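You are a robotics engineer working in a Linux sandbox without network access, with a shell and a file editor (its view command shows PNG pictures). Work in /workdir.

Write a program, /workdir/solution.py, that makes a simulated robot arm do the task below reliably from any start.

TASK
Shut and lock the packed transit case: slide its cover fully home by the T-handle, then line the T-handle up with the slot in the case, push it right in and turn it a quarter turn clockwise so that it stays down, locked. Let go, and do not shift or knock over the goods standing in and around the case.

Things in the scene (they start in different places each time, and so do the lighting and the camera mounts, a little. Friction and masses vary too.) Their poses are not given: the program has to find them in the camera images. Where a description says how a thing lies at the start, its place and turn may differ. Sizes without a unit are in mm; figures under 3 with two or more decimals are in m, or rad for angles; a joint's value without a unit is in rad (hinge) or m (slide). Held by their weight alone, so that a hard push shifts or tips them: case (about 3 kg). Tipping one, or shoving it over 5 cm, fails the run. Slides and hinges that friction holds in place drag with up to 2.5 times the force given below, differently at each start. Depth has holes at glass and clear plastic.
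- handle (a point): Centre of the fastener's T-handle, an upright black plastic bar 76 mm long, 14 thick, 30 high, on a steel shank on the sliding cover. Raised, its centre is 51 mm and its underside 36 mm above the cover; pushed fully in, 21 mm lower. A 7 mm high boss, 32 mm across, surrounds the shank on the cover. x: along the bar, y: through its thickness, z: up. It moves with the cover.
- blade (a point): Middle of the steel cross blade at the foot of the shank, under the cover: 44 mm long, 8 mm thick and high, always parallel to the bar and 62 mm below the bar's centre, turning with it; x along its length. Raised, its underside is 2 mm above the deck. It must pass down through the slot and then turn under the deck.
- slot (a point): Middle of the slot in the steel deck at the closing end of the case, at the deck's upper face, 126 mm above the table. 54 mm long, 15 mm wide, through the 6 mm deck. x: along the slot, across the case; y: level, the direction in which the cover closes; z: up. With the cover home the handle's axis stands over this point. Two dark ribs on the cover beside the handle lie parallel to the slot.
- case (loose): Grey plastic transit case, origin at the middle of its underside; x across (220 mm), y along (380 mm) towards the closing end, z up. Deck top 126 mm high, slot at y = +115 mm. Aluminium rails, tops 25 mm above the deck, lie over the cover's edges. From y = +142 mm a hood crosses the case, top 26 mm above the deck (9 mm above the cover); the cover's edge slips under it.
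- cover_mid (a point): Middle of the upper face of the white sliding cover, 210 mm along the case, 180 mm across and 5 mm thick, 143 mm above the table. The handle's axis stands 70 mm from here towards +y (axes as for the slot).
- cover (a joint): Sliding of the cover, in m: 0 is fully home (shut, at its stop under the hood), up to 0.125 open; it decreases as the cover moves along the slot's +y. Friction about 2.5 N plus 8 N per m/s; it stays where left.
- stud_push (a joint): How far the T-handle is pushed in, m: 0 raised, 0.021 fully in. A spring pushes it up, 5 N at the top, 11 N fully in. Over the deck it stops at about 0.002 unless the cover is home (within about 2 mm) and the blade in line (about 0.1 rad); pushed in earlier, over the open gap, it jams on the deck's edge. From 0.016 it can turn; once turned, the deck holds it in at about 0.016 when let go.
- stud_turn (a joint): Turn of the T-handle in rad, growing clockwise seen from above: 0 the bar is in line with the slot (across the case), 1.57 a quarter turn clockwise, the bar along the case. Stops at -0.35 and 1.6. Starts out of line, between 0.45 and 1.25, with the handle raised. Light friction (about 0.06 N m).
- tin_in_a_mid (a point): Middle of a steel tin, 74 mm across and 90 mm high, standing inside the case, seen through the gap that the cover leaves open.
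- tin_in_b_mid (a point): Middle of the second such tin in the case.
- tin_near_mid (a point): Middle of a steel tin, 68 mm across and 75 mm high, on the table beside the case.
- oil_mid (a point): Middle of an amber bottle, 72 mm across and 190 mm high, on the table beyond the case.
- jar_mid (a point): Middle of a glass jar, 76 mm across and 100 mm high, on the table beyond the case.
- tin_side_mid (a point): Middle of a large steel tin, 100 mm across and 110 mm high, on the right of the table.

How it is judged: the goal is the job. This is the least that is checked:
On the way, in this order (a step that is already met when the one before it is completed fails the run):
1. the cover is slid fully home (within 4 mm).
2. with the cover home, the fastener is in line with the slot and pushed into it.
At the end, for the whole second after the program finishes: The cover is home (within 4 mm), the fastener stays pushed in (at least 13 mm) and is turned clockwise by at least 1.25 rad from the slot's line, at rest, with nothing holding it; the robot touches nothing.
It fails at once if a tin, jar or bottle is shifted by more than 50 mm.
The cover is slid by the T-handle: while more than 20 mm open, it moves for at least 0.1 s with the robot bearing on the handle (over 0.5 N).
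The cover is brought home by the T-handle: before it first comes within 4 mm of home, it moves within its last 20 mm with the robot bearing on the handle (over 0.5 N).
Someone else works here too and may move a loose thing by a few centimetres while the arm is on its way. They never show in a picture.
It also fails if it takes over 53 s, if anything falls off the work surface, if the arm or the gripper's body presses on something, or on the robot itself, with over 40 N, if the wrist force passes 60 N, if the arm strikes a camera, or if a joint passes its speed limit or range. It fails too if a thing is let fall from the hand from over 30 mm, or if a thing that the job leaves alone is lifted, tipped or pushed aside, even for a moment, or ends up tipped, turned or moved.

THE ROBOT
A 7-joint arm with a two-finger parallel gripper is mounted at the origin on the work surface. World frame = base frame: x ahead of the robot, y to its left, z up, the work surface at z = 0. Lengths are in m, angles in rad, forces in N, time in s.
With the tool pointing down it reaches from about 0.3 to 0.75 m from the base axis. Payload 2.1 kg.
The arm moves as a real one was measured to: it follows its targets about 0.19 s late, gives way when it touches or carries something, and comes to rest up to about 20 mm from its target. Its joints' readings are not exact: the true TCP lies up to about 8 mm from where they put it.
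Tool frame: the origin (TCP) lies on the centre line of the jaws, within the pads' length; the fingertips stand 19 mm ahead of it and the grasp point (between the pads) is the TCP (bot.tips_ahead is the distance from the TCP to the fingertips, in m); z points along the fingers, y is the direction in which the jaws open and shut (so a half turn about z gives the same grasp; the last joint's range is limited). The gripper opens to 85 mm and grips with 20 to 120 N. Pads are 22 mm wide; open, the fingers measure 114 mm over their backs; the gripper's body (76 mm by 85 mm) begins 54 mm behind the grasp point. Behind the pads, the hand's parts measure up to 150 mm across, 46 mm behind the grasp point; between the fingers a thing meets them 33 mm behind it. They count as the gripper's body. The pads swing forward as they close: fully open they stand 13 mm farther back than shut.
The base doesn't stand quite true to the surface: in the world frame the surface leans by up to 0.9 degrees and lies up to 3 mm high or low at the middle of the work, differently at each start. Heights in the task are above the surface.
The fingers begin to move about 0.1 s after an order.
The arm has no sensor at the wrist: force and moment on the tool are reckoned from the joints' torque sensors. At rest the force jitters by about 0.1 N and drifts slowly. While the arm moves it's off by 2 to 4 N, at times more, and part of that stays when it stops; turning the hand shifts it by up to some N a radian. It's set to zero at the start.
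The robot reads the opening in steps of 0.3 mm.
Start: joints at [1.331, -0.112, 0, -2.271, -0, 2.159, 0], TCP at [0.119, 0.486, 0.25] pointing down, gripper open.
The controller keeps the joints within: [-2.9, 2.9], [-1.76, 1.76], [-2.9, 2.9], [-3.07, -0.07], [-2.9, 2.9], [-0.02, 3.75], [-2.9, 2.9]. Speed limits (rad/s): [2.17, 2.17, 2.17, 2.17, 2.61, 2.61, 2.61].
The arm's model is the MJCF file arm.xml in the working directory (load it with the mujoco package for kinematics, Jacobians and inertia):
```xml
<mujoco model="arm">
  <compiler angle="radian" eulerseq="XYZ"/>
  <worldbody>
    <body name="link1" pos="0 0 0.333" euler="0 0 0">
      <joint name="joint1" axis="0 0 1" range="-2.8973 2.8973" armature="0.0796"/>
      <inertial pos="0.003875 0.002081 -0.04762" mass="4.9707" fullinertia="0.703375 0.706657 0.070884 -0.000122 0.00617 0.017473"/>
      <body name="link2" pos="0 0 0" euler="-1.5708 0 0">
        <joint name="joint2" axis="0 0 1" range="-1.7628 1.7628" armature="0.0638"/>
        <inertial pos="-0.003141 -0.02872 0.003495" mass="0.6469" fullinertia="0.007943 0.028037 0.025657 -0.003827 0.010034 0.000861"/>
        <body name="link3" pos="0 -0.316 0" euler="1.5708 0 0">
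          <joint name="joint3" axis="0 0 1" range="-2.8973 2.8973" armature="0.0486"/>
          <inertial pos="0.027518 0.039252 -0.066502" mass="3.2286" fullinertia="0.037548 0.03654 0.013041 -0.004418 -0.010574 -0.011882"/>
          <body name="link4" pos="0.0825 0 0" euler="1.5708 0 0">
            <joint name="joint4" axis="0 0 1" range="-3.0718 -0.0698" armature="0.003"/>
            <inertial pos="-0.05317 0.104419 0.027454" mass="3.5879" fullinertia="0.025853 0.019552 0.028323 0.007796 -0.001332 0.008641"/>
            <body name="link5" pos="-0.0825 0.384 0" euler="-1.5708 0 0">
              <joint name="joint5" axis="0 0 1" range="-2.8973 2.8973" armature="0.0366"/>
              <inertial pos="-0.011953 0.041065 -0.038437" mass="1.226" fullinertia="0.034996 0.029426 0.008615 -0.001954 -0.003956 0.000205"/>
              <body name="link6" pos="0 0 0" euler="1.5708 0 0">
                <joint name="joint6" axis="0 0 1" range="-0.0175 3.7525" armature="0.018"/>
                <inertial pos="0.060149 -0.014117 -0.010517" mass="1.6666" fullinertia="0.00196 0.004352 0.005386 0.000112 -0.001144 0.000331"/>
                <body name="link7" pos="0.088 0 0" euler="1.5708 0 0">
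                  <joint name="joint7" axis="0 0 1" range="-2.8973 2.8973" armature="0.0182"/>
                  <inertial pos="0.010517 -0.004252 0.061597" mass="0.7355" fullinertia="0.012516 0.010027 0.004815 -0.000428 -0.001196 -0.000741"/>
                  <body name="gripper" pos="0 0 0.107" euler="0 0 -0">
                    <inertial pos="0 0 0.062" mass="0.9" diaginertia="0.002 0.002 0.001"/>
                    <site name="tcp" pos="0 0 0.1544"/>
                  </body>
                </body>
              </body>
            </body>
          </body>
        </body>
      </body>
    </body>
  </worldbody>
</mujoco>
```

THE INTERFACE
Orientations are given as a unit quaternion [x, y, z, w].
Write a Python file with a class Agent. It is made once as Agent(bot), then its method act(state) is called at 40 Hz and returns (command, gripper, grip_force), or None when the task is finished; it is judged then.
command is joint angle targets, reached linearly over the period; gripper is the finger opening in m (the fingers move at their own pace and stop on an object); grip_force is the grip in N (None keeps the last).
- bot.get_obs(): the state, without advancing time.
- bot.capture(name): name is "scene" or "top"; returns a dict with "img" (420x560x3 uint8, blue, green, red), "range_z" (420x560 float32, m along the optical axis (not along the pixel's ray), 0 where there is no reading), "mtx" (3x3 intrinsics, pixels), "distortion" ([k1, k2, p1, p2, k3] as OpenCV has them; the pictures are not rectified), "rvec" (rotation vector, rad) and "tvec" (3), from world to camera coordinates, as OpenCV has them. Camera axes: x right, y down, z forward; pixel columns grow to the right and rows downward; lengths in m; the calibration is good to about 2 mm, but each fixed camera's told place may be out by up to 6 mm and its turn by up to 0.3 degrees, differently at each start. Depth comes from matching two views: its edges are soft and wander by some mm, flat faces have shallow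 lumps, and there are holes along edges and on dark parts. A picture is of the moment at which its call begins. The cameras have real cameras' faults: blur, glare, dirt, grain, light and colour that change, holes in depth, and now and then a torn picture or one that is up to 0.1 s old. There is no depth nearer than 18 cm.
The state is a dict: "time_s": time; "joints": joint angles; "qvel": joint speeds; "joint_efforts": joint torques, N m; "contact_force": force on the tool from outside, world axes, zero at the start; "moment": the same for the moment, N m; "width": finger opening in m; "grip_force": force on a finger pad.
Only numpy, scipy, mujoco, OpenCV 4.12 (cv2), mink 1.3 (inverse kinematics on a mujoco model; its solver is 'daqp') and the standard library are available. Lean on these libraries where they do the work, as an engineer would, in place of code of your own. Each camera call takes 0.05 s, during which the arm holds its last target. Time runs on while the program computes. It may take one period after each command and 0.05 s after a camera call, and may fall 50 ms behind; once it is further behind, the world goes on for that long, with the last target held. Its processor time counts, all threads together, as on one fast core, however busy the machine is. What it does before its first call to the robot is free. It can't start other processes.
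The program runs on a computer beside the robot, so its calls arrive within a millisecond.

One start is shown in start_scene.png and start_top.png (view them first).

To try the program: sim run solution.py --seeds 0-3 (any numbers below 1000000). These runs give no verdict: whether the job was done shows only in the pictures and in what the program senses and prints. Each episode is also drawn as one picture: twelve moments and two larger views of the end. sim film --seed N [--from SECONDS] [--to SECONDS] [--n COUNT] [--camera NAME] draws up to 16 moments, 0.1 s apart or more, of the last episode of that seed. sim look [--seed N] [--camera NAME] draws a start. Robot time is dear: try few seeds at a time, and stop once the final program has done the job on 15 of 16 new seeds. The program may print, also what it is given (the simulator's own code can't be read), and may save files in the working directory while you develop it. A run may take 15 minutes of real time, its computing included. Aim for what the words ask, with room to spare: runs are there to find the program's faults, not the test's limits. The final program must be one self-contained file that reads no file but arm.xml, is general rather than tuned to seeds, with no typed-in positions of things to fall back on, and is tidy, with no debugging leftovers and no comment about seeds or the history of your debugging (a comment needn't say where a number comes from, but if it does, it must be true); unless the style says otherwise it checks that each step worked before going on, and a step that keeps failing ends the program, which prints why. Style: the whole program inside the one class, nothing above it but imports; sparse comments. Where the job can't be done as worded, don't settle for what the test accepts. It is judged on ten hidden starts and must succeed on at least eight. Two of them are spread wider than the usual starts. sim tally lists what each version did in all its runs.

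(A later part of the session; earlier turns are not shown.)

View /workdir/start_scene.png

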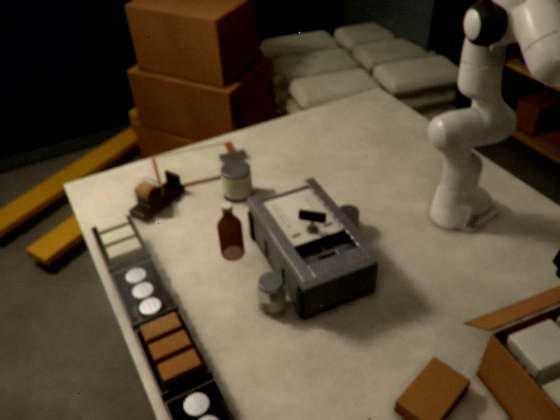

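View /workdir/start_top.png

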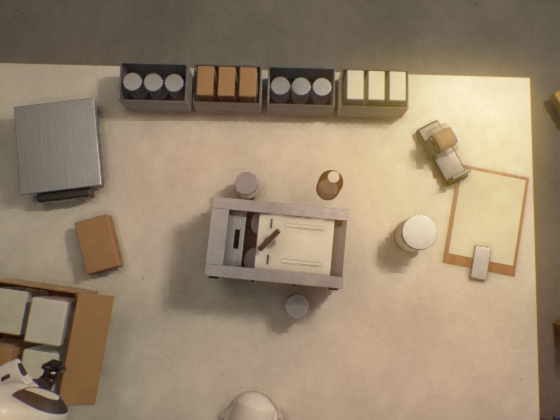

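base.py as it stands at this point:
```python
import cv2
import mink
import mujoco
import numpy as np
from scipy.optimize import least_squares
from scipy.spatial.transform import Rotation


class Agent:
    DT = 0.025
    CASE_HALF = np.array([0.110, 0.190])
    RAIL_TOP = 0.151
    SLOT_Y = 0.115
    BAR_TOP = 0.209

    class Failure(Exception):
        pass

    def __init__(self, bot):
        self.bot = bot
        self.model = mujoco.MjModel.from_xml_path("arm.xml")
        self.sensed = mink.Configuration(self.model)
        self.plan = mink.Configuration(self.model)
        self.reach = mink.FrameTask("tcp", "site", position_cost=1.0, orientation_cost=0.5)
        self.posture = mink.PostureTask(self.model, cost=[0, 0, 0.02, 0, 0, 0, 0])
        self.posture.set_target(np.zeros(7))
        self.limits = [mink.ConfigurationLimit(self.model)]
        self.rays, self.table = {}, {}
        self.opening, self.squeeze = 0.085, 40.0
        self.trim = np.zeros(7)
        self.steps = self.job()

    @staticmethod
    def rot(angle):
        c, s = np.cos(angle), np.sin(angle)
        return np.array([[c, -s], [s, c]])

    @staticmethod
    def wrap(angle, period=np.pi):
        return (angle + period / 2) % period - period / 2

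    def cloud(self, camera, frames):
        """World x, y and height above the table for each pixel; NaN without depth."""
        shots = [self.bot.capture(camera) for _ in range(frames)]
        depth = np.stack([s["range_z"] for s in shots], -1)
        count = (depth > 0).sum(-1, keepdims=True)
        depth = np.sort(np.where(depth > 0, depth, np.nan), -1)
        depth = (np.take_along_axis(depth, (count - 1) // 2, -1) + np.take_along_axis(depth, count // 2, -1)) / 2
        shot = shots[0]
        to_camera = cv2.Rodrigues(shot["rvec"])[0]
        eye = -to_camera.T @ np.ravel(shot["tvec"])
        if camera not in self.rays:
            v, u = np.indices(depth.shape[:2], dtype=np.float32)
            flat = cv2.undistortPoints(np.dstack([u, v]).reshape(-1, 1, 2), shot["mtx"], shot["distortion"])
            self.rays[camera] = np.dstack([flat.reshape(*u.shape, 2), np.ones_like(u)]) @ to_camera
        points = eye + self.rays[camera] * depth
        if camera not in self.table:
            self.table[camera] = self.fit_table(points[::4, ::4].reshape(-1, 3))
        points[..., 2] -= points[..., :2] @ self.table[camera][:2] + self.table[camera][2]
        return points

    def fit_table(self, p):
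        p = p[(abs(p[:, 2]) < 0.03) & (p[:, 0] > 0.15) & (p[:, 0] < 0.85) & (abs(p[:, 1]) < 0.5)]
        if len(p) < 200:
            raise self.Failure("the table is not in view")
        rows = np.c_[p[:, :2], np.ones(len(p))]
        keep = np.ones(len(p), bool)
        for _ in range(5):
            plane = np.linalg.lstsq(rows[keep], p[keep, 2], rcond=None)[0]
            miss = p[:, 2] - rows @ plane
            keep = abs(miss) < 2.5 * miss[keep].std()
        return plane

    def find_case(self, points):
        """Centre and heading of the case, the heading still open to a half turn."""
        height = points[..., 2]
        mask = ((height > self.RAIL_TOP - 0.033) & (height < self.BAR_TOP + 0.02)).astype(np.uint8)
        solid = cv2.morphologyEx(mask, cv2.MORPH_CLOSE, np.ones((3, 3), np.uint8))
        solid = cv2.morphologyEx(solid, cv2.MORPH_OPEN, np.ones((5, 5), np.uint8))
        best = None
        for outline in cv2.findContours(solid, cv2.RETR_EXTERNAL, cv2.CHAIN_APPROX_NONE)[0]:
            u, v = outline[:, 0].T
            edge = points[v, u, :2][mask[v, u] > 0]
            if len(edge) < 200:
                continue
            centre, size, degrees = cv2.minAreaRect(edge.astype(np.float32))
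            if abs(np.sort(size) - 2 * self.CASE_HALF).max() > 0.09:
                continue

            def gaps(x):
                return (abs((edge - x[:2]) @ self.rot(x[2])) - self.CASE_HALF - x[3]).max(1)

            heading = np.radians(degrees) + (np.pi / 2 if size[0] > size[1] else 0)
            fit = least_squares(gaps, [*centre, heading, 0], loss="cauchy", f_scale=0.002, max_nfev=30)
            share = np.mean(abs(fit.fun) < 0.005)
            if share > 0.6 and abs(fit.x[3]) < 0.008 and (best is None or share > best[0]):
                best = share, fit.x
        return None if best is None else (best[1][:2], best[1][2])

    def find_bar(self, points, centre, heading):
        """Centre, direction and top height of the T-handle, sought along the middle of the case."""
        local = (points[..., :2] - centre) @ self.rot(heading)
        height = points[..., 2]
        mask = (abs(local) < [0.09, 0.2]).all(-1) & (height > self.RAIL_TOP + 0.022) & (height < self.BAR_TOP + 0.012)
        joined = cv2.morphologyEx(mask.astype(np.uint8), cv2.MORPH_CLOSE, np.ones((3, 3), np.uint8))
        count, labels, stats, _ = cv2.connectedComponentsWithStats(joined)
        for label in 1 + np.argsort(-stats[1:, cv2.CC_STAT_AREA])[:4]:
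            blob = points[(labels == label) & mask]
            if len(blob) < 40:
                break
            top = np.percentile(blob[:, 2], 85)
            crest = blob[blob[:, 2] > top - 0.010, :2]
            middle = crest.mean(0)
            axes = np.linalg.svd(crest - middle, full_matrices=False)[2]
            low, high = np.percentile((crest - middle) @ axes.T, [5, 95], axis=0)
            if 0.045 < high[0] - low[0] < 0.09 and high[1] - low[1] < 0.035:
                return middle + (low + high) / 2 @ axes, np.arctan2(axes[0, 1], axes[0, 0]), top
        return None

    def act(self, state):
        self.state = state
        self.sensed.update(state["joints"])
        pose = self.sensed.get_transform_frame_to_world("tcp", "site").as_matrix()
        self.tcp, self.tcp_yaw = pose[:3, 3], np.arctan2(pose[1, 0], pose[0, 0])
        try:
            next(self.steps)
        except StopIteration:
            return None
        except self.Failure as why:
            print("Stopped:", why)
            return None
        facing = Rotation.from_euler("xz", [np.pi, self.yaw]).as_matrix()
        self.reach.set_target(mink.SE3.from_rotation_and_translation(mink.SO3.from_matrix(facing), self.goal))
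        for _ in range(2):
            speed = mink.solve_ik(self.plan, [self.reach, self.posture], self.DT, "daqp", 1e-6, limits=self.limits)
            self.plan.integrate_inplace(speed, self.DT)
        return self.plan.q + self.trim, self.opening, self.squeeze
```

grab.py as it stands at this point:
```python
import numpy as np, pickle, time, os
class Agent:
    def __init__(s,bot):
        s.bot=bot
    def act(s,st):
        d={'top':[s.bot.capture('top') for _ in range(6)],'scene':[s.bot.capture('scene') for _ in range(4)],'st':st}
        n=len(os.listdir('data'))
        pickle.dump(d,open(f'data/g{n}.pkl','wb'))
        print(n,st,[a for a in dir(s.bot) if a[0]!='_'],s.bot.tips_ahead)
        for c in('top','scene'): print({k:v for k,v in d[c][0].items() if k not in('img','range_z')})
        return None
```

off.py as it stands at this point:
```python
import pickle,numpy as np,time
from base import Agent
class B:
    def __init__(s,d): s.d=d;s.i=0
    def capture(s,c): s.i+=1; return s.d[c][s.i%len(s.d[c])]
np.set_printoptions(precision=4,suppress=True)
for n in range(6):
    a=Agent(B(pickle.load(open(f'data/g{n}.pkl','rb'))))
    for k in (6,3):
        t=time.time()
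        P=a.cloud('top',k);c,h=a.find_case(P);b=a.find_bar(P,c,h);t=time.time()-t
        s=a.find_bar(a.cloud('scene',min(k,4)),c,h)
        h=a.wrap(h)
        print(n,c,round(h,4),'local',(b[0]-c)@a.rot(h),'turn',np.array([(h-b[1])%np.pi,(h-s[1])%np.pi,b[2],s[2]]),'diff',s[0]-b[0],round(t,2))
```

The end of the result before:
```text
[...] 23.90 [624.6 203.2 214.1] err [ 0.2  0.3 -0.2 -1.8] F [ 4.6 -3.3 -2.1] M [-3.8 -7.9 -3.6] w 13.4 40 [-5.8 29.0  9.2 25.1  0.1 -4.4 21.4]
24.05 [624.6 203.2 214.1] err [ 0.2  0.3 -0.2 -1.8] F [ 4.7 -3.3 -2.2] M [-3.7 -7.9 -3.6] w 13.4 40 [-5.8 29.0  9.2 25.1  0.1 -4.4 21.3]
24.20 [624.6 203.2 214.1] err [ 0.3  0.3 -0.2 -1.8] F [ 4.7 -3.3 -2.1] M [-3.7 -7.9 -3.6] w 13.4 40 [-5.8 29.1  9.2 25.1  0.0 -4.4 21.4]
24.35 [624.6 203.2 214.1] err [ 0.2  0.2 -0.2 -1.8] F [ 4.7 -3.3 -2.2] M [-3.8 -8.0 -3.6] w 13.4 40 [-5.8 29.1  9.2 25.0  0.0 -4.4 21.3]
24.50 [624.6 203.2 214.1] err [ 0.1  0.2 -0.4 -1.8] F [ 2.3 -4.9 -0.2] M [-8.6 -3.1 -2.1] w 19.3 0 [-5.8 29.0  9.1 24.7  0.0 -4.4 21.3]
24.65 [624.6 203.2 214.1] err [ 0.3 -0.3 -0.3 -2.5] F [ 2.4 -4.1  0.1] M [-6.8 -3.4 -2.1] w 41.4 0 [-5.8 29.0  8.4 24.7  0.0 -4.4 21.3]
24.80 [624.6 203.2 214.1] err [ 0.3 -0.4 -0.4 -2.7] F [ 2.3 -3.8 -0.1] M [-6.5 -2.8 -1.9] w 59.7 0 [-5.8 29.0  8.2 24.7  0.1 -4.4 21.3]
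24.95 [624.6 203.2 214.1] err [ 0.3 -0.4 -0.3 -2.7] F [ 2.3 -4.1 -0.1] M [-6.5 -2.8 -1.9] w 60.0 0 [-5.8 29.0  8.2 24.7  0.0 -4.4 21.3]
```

```bash
cd /workdir; cat > solution.py <<'E'
import cv2
import mink
import mujoco
import numpy as np
from scipy.optimize import least_squares
from scipy.spatial.transform import Rotation


class Agent:
    """Finds the T-handle in depth images, grips it and works it under force control."""

    DT = 0.025
    LAG = 0.19
    LAST_START = 29.0  # no time for a whole attempt after this
    DEADLINE = 51.5

    CASE_HALF = np.array([0.110, 0.190])
    RAIL_TOP = 0.151
    SLOT_Y = 0.115
    BAR_TOP = 0.209
    BAR_THICKNESS = 0.014

    OPEN = 0.085
    GRIP_FORCE = 60.0
    SERVO_GAIN = 3.0  # 1/s
    YIELD = 0.007  # m/s per N
    LIFT = 2.0  # N, keeps the blade clear of the deck
    SEAT = 3.0  # N, keeps the cover on its stop
    PRESS = 17.0  # N, beats the spring

    class Failure(Exception):
        pass

    def __init__(self, bot):
        self.bot = bot
        model = mujoco.MjModel.from_xml_path("arm.xml")
        self.sensed = mink.Configuration(model)
        self.plan = mink.Configuration(model)
        self.reach = mink.FrameTask("tcp", "site", position_cost=1.0, orientation_cost=0.5)
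        self.posture = mink.PostureTask(model, cost=np.array([0, 0, 0.02, 0, 0, 0, 0]))
        self.posture.set_target(np.zeros(7))
        self.limits = [mink.ConfigurationLimit(model), mink.VelocityLimit(model, {f"joint{i}": 1.6 for i in range(1, 8)})]
        self.rays, self.table = {}, {}
        self.opening = self.OPEN
        self.lead, self.twist, self.tare = np.zeros(3), np.zeros(3), np.zeros(3)
        self.steps = self.job()

    def act(self, state):
        self.state = state
        self.sensed.update(state["joints"])
        pose = self.sensed.get_transform_frame_to_world("tcp", "site").as_matrix()
        self.tcp, self.attitude = pose[:3, 3], Rotation.from_matrix(pose[:3, :3])
        self.tcp_yaw = np.arctan2(pose[1, 0], pose[0, 0])
        self.force = state["contact_force"] - self.tare
        if state["time_s"] > self.DEADLINE:
            print("Stopped: out of time")
            return None
        try:
            next(self.steps)
        except StopIteration:
            return None
        self.due += (np.r_[self.goal, self.yaw] - self.due) * self.DT / self.LAG
        facing = mink.SO3.from_matrix((Rotation.from_rotvec(self.twist) * self.down(self.yaw)).as_matrix())
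        self.reach.set_target(mink.SE3.from_rotation_and_translation(facing, self.goal + self.lead))
        speed = mink.solve_ik(self.plan, [self.reach, self.posture], self.DT, "daqp", 1e-6, limits=self.limits)
        self.plan.integrate_inplace(speed, self.DT)
        return self.plan.q, self.opening, self.GRIP_FORCE

    # ---- the job ----

    def job(self):
        self.plan.update(self.state["joints"])
        self.goal, self.yaw = self.tcp.copy(), self.tcp_yaw
        self.due = np.r_[self.goal, self.yaw]
        self.park = self.goal + [0, 0, 0.07], self.yaw
        worked = False
        for _ in range(5):
            try:
                yield from self.survey()
                if self.looks_locked():
                    print("The case is shut and locked.")
                    return
                if worked:
                    print("The handle does not look locked.")
                if self.state["time_s"] > self.LAST_START:
                    break
                yield from self.approach()
                yield from self.grip()
                yield from self.slide_home()
                yield from self.line_up()
                yield from self.push_in()
                yield from self.lock()
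                worked = True
            except self.Failure as why:
                print("Step failed:", why)
            yield from self.withdraw()
        print("Stopped: no tries or time left, and the lock is not confirmed.")

    def survey(self):
        for frames in (6, 8, 12):
            views = {"scene": self.cloud("scene", 3), "top": self.cloud("top", frames)}
            yield
            case = self.find_case(views["top"])
            bar = case and self.find_bar(views["top"], *case)
            if bar:
                break
        else:
            raise self.Failure("the case and its handle were not found")
        centre, self.heading = case
        spot, direction, self.bar_height = bar
        self.axes = Rotation.from_euler("z", self.heading).as_matrix()
        self.gap = self.SLOT_Y - (spot - centre) @ self.axes[:2, 1]
        self.turn = 0.8 + self.wrap(self.heading - direction - 0.8)
        # Of the two like grasps, take the one that keeps the last joint mid-range.
        easy = np.arctan2(spot[1], spot[0]) + 0.8
        self.line = easy + self.wrap(self.heading - easy)
        table = np.mean(list(self.table.values()), 0)
        self.bar = np.r_[spot, self.BAR_TOP + table @ [*spot, 1]]
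        self.before = {name: self.case_heights(points, centre) for name, points in views.items()}

    def looks_locked(self):
        return abs(self.gap) < 0.008 and self.turn > 1.3 and self.bar_height < self.BAR_TOP - 0.011

    def approach(self):
        yaw = self.line - self.turn
        if self.goal[2] < self.park[0][2] - 0.01:
            yield from self.move(*self.park, 0.7)
        yield from self.travel(self.bar + [0, 0, 0.055], yaw)
        yield from self.settle(0.004)
        yield from self.check_unmoved()
        yield from self.zero_force()
        for _ in self.move(self.bar - [0, 0, 0.002], yaw, 1.2):
            self.servo()
            if np.linalg.norm(self.force) > 8:
                raise self.Failure("the fingers met something on the way down")
            yield
        yield from self.settle(0.002)
        yield from self.check_unmoved()

    def grip(self):
        yield from self.zero_force()
        for _ in self.ticks(4.0):
            self.opening = max(0.0, self.opening - self.DT * (0.1 if self.opening > 0.055 else 0.028))
            self.comply([0, 0, 0], [0.03, 0.03, 0])
            yield
            if self.opening == 0:
                break
        yield from self.hold([0, 0, self.LIFT], 0.5)
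        self.check_grip()
        self.raised = self.tcp[2]

    def slide_home(self):
        start, trail, drag = self.tcp.copy(), [], []
        push = 9.0
        for _ in self.ticks(12.0):
            left = self.gap - (self.tcp - start) @ self.axes[:, 1]
            resistance = -self.force @ self.axes[:, 1]
            trail.append(left)
            stalled = len(trail) > 20 and trail[-20] - left < 0.0005 and resistance > push - 1.5
            if stalled and left < 0.008:
                self.raised = self.tcp[2]
                return
            if stalled:
                push += 2.0 * self.DT
                if push > 14:
                    break
            elif 0.012 < left < self.gap - 0.01:
                drag.append(resistance)
                push = np.clip(np.median(drag[-30:]) + 4.5, 7.0, 13.0)
            if left < -0.02:
                raise self.Failure("the cover met no stop")
            self.check_grip()
            self.comply([0, push, self.LIFT], [0.03, 0.035 if left > 0.02 else 0.018, 0.03])
            yield
        raise self.Failure("the cover stuck short of home")

    def line_up(self):
        yield from self.turn_to(self.line, [0, self.SEAT, self.LIFT])
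        if abs(self.wrap(self.tcp_yaw - self.line)) > 0.04:
            raise self.Failure("the handle would not line up with the slot")

    def push_in(self):
        for offset in (0.0, 0.08, -0.08):
            if offset:
                yield from self.turn_to(self.line + offset, [0, 2 * self.SEAT, 0])
            trail = []
            for _ in self.ticks(6.0):
                self.comply([0, self.SEAT, -self.PRESS], [0.03, 0.03, 0.03])
                yield
                trail.append(self.tcp[2])
                if len(trail) > 12 and trail[-12] - trail[-1] < 0.0003 and self.force[2] > self.PRESS - 2:
                    break
            self.check_grip()
            if self.raised - self.tcp[2] > 0.018:
                return
        raise self.Failure("the blade would not enter the slot")

    def lock(self):
        yield from self.turn_to(self.line - np.pi / 2, [0, 0, -self.PRESS])
        if abs(self.wrap(self.tcp_yaw - self.line + np.pi / 2)) > 0.12:
            raise self.Failure("the handle would not turn a quarter turn")
        for _ in self.ticks(3.0):
            self.comply([0, 0, self.LIFT], [0.03, 0.03, 0.04])
            yield
            if self.force[2] < 0.5:
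                break
        if self.raised - self.tcp[2] < 0.012:
            raise self.Failure("the handle came back up")

    def withdraw(self):
        if np.linalg.norm(self.goal[:2] - self.park[0][:2]) < 0.01:
            return
        if self.opening < self.BAR_THICKNESS:
            for _ in self.ticks(2.0):
                if np.linalg.norm(self.force) < 1.5:
                    break
                self.comply([0, 0, 0], [0.03, 0.03, 0.04])
                yield
        self.opening = self.OPEN
        yield from self.ticks(0.7)
        self.lead[2] = max(self.lead[2], 0.0)
        yield from self.move(np.r_[self.goal[:2], self.park[0][2]], self.yaw, 1.0)
        self.lead[:], self.twist[:] = 0, 0
        yield from self.travel(*self.park)

    def check_grip(self):
        if abs(self.state["width"] - self.BAR_THICKNESS) > 0.004:
            raise self.Failure("the bar is not squarely between the pads")

    def check_unmoved(self):
        # The arm can only hide the case: seeing lower things where it stood means it has moved.
        bared = sum(np.sum(self.cloud(name, 3)[..., 2] < floor) for name, floor in self.before.items())
        yield
        if bared > 120:
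            raise self.Failure("the case has been moved")

    # ---- motion ----

    def ticks(self, seconds):
        return range(round(seconds / self.DT))

    def ramp(self, seconds):
        return (1 - np.cos(np.linspace(0, np.pi, len(self.ticks(seconds)) + 1)[1:])) / 2

    def move(self, goal, yaw, seconds):
        start, start_yaw = self.goal.copy(), self.yaw
        for u in self.ramp(seconds):
            self.goal, self.yaw = start + (goal - start) * u, start_yaw + (yaw - start_yaw) * u
            yield

    def travel(self, goal, yaw):
        """Swings round the base, above everything on the table."""
        start, end = (np.array([np.hypot(*p[:2]), np.arctan2(p[1], p[0]), p[2], a])
                      for p, a in ((self.goal, self.yaw), (goal, yaw)))
        span = end - start
        for u in self.ramp(0.7 + 1.1 * max(abs(span[1]), abs(span[3] - span[1]), 3 * abs(span[0]))):
            radius, bearing, height, self.yaw = start + span * u
            self.goal = np.array([radius * np.cos(bearing), radius * np.sin(bearing), height])
            yield

    def servo(self):
        """Builds up the offset in the target that overcomes the arm's friction and sag."""
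        miss = self.due[:3] - self.tcp
        skew = (self.down(self.due[3]) * self.attitude.inv()).as_rotvec()
        self.lead = np.clip(self.lead + self.SERVO_GAIN * self.DT * miss, -0.035, 0.035)
        self.twist = np.clip(self.twist + self.SERVO_GAIN * self.DT * skew, -0.1, 0.1)
        return np.linalg.norm(miss), np.linalg.norm(skew)

    def settle(self, tolerance):
        yield from self.ticks(0.25)
        for _ in self.ticks(2.0):
            miss, skew = self.servo()
            yield
            if miss < tolerance and skew < 0.02:
                return
        if miss > 0.008 or skew > 0.06:
            raise self.Failure("the hand did not reach its place")

    def zero_force(self):
        readings = []
        for _ in self.ticks(0.15):
            readings.append(self.state["contact_force"])
            yield
        self.tare = np.mean(readings, 0)
        yield

    def comply(self, push, top_speed):
        """Creeps along the case's axes until the hand exerts `push`, holding its yaw."""
        if np.linalg.norm(self.force) > 35:
            raise self.Failure("too much force on the hand")
        top_speed = np.array(top_speed)
        speed = np.clip(self.YIELD * (push + self.force @ self.axes), -top_speed, top_speed)
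        self.goal = self.goal + self.axes @ speed * self.DT
        skew = self.wrap(self.due[3] - self.tcp_yaw)
        self.twist[2] = np.clip(self.twist[2] + self.SERVO_GAIN * self.DT * skew, -0.06, 0.06)

    def hold(self, push, seconds):
        for _ in self.ticks(seconds):
            self.comply(push, [0.03, 0.03, 0.03])
            yield

    def turn_to(self, yaw, push):
        start, moment = self.yaw, self.state["moment"][2]
        for u in np.r_[self.ramp(0.6 + 1.4 * abs(yaw - start)), np.ones(16)]:
            if abs(self.state["moment"][2] - moment) > 1.2:
                self.yaw += self.wrap(self.tcp_yaw - self.yaw)
                return
            self.yaw = start + (yaw - start) * u
            self.check_grip()
            self.comply(push, [0.03, 0.03, 0.03])
            yield

    @staticmethod
    def down(yaw):
        return Rotation.from_euler("xz", [np.pi, yaw])

    @staticmethod
    def rot(angle):
        c, s = np.cos(angle), np.sin(angle)
        return np.array([[c, -s], [s, c]])

    @staticmethod
    def wrap(angle):
        """The same line's angle within a quarter turn of zero."""
        return (angle + np.pi / 2) % np.pi - np.pi / 2

    # ---- vision ----

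    def cloud(self, camera, frames):
        """World x, y and height above the table for each pixel, from the median depth; NaN in holes."""
        shots = [self.bot.capture(camera) for _ in range(frames)]
        depth = np.stack([s["range_z"] for s in shots], -1)
        count = (depth > 0).sum(-1, keepdims=True)
        depth = np.sort(np.where(depth > 0, depth, np.nan), -1)
        depth = (np.take_along_axis(depth, (count - 1) // 2, -1) + np.take_along_axis(depth, count // 2, -1)) / 2
        shot = shots[0]
        to_camera = cv2.Rodrigues(shot["rvec"])[0]
        if camera not in self.rays:
            v, u = np.indices(depth.shape[:2], dtype=np.float32)
            flat = cv2.undistortPoints(np.dstack([u, v]).reshape(-1, 1, 2), shot["mtx"], shot["distortion"])
            self.rays[camera] = np.dstack([flat.reshape(*u.shape, 2), np.ones_like(u)]) @ to_camera
        points = self.rays[camera] * depth - to_camera.T @ np.ravel(shot["tvec"])
        if camera not in self.table:
            self.table[camera] = self.fit_table(points[::4, ::4].reshape(-1, 3))
        points[..., 2] -= points[..., :2] @ self.table[camera][:2] + self.table[camera][2]
        return points

    def fit_table(self, p):
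        p = p[(abs(p[:, 2]) < 0.03) & (p[:, 0] > 0.15) & (p[:, 0] < 0.85) & (abs(p[:, 1]) < 0.5)]
        if len(p) < 200:
            raise self.Failure("the table is not in view")
        rows = np.c_[p[:, :2], np.ones(len(p))]
        keep = np.ones(len(p), bool)
        for _ in range(5):
            plane = np.linalg.lstsq(rows[keep], p[keep, 2], rcond=None)[0]
            miss = p[:, 2] - rows @ plane
            keep = abs(miss) < 2.5 * miss[keep].std()
        return plane

    def find_case(self, points):
        """Centre of the case and heading of its x axis, from a rectangle fitted to its outline."""
        height = points[..., 2]
        mask = ((height > self.RAIL_TOP - 0.033) & (height < self.BAR_TOP + 0.02)).astype(np.uint8)
        solid = cv2.morphologyEx(mask, cv2.MORPH_CLOSE, np.ones((3, 3), np.uint8))
        solid = cv2.morphologyEx(solid, cv2.MORPH_OPEN, np.ones((5, 5), np.uint8))
        best, best_share = None, 0.6
        for outline in cv2.findContours(solid, cv2.RETR_EXTERNAL, cv2.CHAIN_APPROX_NONE)[0]:
            u, v = outline[:, 0].T
            edge = points[v, u, :2][mask[v, u] > 0]
            if len(edge) < 200:
                continue
            centre, size, degrees = cv2.minAreaRect(edge.astype(np.float32))
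            if abs(np.sort(size) - 2 * self.CASE_HALF).max() > 0.09:
                continue

            def gaps(x):
                return (abs((edge - x[:2]) @ self.rot(x[2])) - self.CASE_HALF - x[3]).max(1)

            guess = [*centre, np.radians(degrees) + (np.pi / 2 if size[0] > size[1] else 0), 0]
            fit = least_squares(gaps, guess, loss="cauchy", f_scale=0.002, max_nfev=40)
            share = np.mean(abs(fit.fun) < 0.005)
            if share > best_share and abs(fit.x[3]) < 0.008:
                best, best_share = fit.x, share
        if best is None:
            return None
        # The hood makes the closing end the higher one.
        local = (points[..., :2] - best[:2]) @ self.rot(best[2])
        ends = [height[(abs(local - [0, y]) < [0.05, 0.012]).all(-1)] for y in (0.166, -0.166)]
        if min(map(len, ends)) < 20:
            return None
        return best[:2], best[2] + (0 if np.median(ends[0]) > np.median(ends[1]) else np.pi)

    def find_bar(self, points, centre, heading):
        """Centre, direction and top height of the T-handle."""
        local = (points[..., :2] - centre) @ self.rot(heading)
        height = points[..., 2]
        mask = (abs(local - [0, 0.05]) < [0.06, 0.12]).all(-1) & (height > self.RAIL_TOP + 0.018)
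        joined = cv2.morphologyEx(mask.astype(np.uint8), cv2.MORPH_CLOSE, np.ones((3, 3), np.uint8))
        _, labels, stats, _ = cv2.connectedComponentsWithStats(joined)
        for label in 1 + np.argsort(-stats[1:, cv2.CC_STAT_AREA])[:3]:
            blob = points[(labels == label) & mask]
            if len(blob) < 40:
                break
            top = np.percentile(blob[:, 2], 85)
            crest = blob[blob[:, 2] > top - 0.012, :2]
            middle = crest.mean(0)
            axes = np.linalg.svd(crest - middle, full_matrices=False)[2]
            low, high = np.percentile((crest - middle) @ axes.T, [3, 97], axis=0)
            length, thickness = high - low
            if 0.05 < length < 0.09 and thickness < 0.025 and top < self.BAR_TOP + 0.012:
                return middle + (low + high) / 2 @ axes, np.arctan2(axes[0, 1], axes[0, 0]), top
        return None

    def case_heights(self, points, centre):
        """For each pixel of the case, a height it cannot read below while the case stays put."""
        local = (points[..., :2] - centre) @ self.rot(self.heading)
        on_case = (abs(local) < self.CASE_HALF + 0.015).all(-1) & (points[..., 2] > 0.03)
        lowest = cv2.erode(np.nan_to_num(points[..., 2]), np.ones((3, 3), np.uint8))
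        return np.where(on_case, lowest - 0.015, -np.inf)
E
cat > mkdev.py <<'E'
# wraps solution.py with logging for development
s=open('solution.py').read()
s=s.replace("class Agent:","class Core:")
s=s.replace("        if bared > ","        print('bared',bared)\n        if bared > ")
s+='''

import pickle,os,time
class Agent(Core):
    def __init__(s,bot):
        super().__init__(bot); s.L=[]; s.ph=None; s.ims=[]
    def cloud(s,c,n):
        p=super().cloud(c,n); s.ims.append((c,s.state['time_s'],p.astype('f2'))); return p
    def find_case(s,p):
        r=super().find_case(p); print('case',r and np.r_[r[0],s.wrap(r[1])].round(4)); return r
    def looks_locked(s):
        print('t %.1f gap %.4f turn %.3f height %.4f'%(s.state['time_s'],s.gap,s.turn,s.bar_height),s.bar.round(4)); return super().looks_locked()
    def act(s,st):
        r=super().act(st)
        g=s.steps.gi_yieldfrom; ph=g.__name__ if g is not None and r is not None else 'end'
        if hasattr(s,'bar'):
            if not hasattr(s,'b0') or ph=='approach': s.b0,s.a0,s.l0=s.bar,s.axes,s.line
            rv=(s.attitude*s.down(s.tcp_yaw).inv()).as_rotvec()@s.a0
            row=np.r_[st['time_s'],(s.tcp-s.b0)@s.a0*1e3,s.wrap(s.l0-s.tcp_yaw-.8)+.8,(s.goal+s.lead-s.tcp)@s.a0*1e3,s.force@s.a0,st['moment'][2],rv[:2]*1e3,st['width']*1e3]
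            s.L.append((ph,row))
            if ph!=s.ph: print('%-10s t %.1f pos %.1f %.1f %.1f turn %.3f lead %.0f %.0f %.0f F %.1f %.1f %.1f Mz %.2f tilt %.0f %.0f w %.1f'%(ph,*row))
        s.ph=ph
        if r is None:
            f='logs/%d.pkl'%(time.time_ns()//1000%10**11); print(f); pickle.dump((s.L,s.ims),open(f,'wb'))
        return r
'''
open('dev.py','w').write(s)
E
cat > show.py <<'E'
import pickle,sys
L,_=pickle.load(open(sys.argv[1],'rb'))
for ph,row in L[::int(sys.argv[2])]:
    if ph not in('survey',): print('%-10s t %.1f pos %5.1f %5.1f %5.1f turn %.3f lead %3.0f %3.0f %3.0f F %4.1f %4.1f %4.1f Mz %.2f tilt %3.0f %3.0f w %.1f'%(ph,*row))
E
cat > off.py <<'E'
import pickle,numpy as np
from solution import Agent
class B:
    def __init__(s,d): s.d=d;s.i=0
    def capture(s,c): s.i+=1; return s.d[c][s.i%len(s.d[c])]
for n in range(6):
    a=Agent(B(pickle.load(open(f'data/g{n}.pkl','rb'))))
    list(a.survey());print(a.heading,a.gap,a.turn,a.line,a.bar,a.bar_height,[np.sum(a.cloud(k,3)[...,2]<f) for k,f in a.before.items()])
E
mkdir -p logs; python off.py && python mkdev.py && sim run dev.py --seeds 1 && python show.py logs/* 8
```

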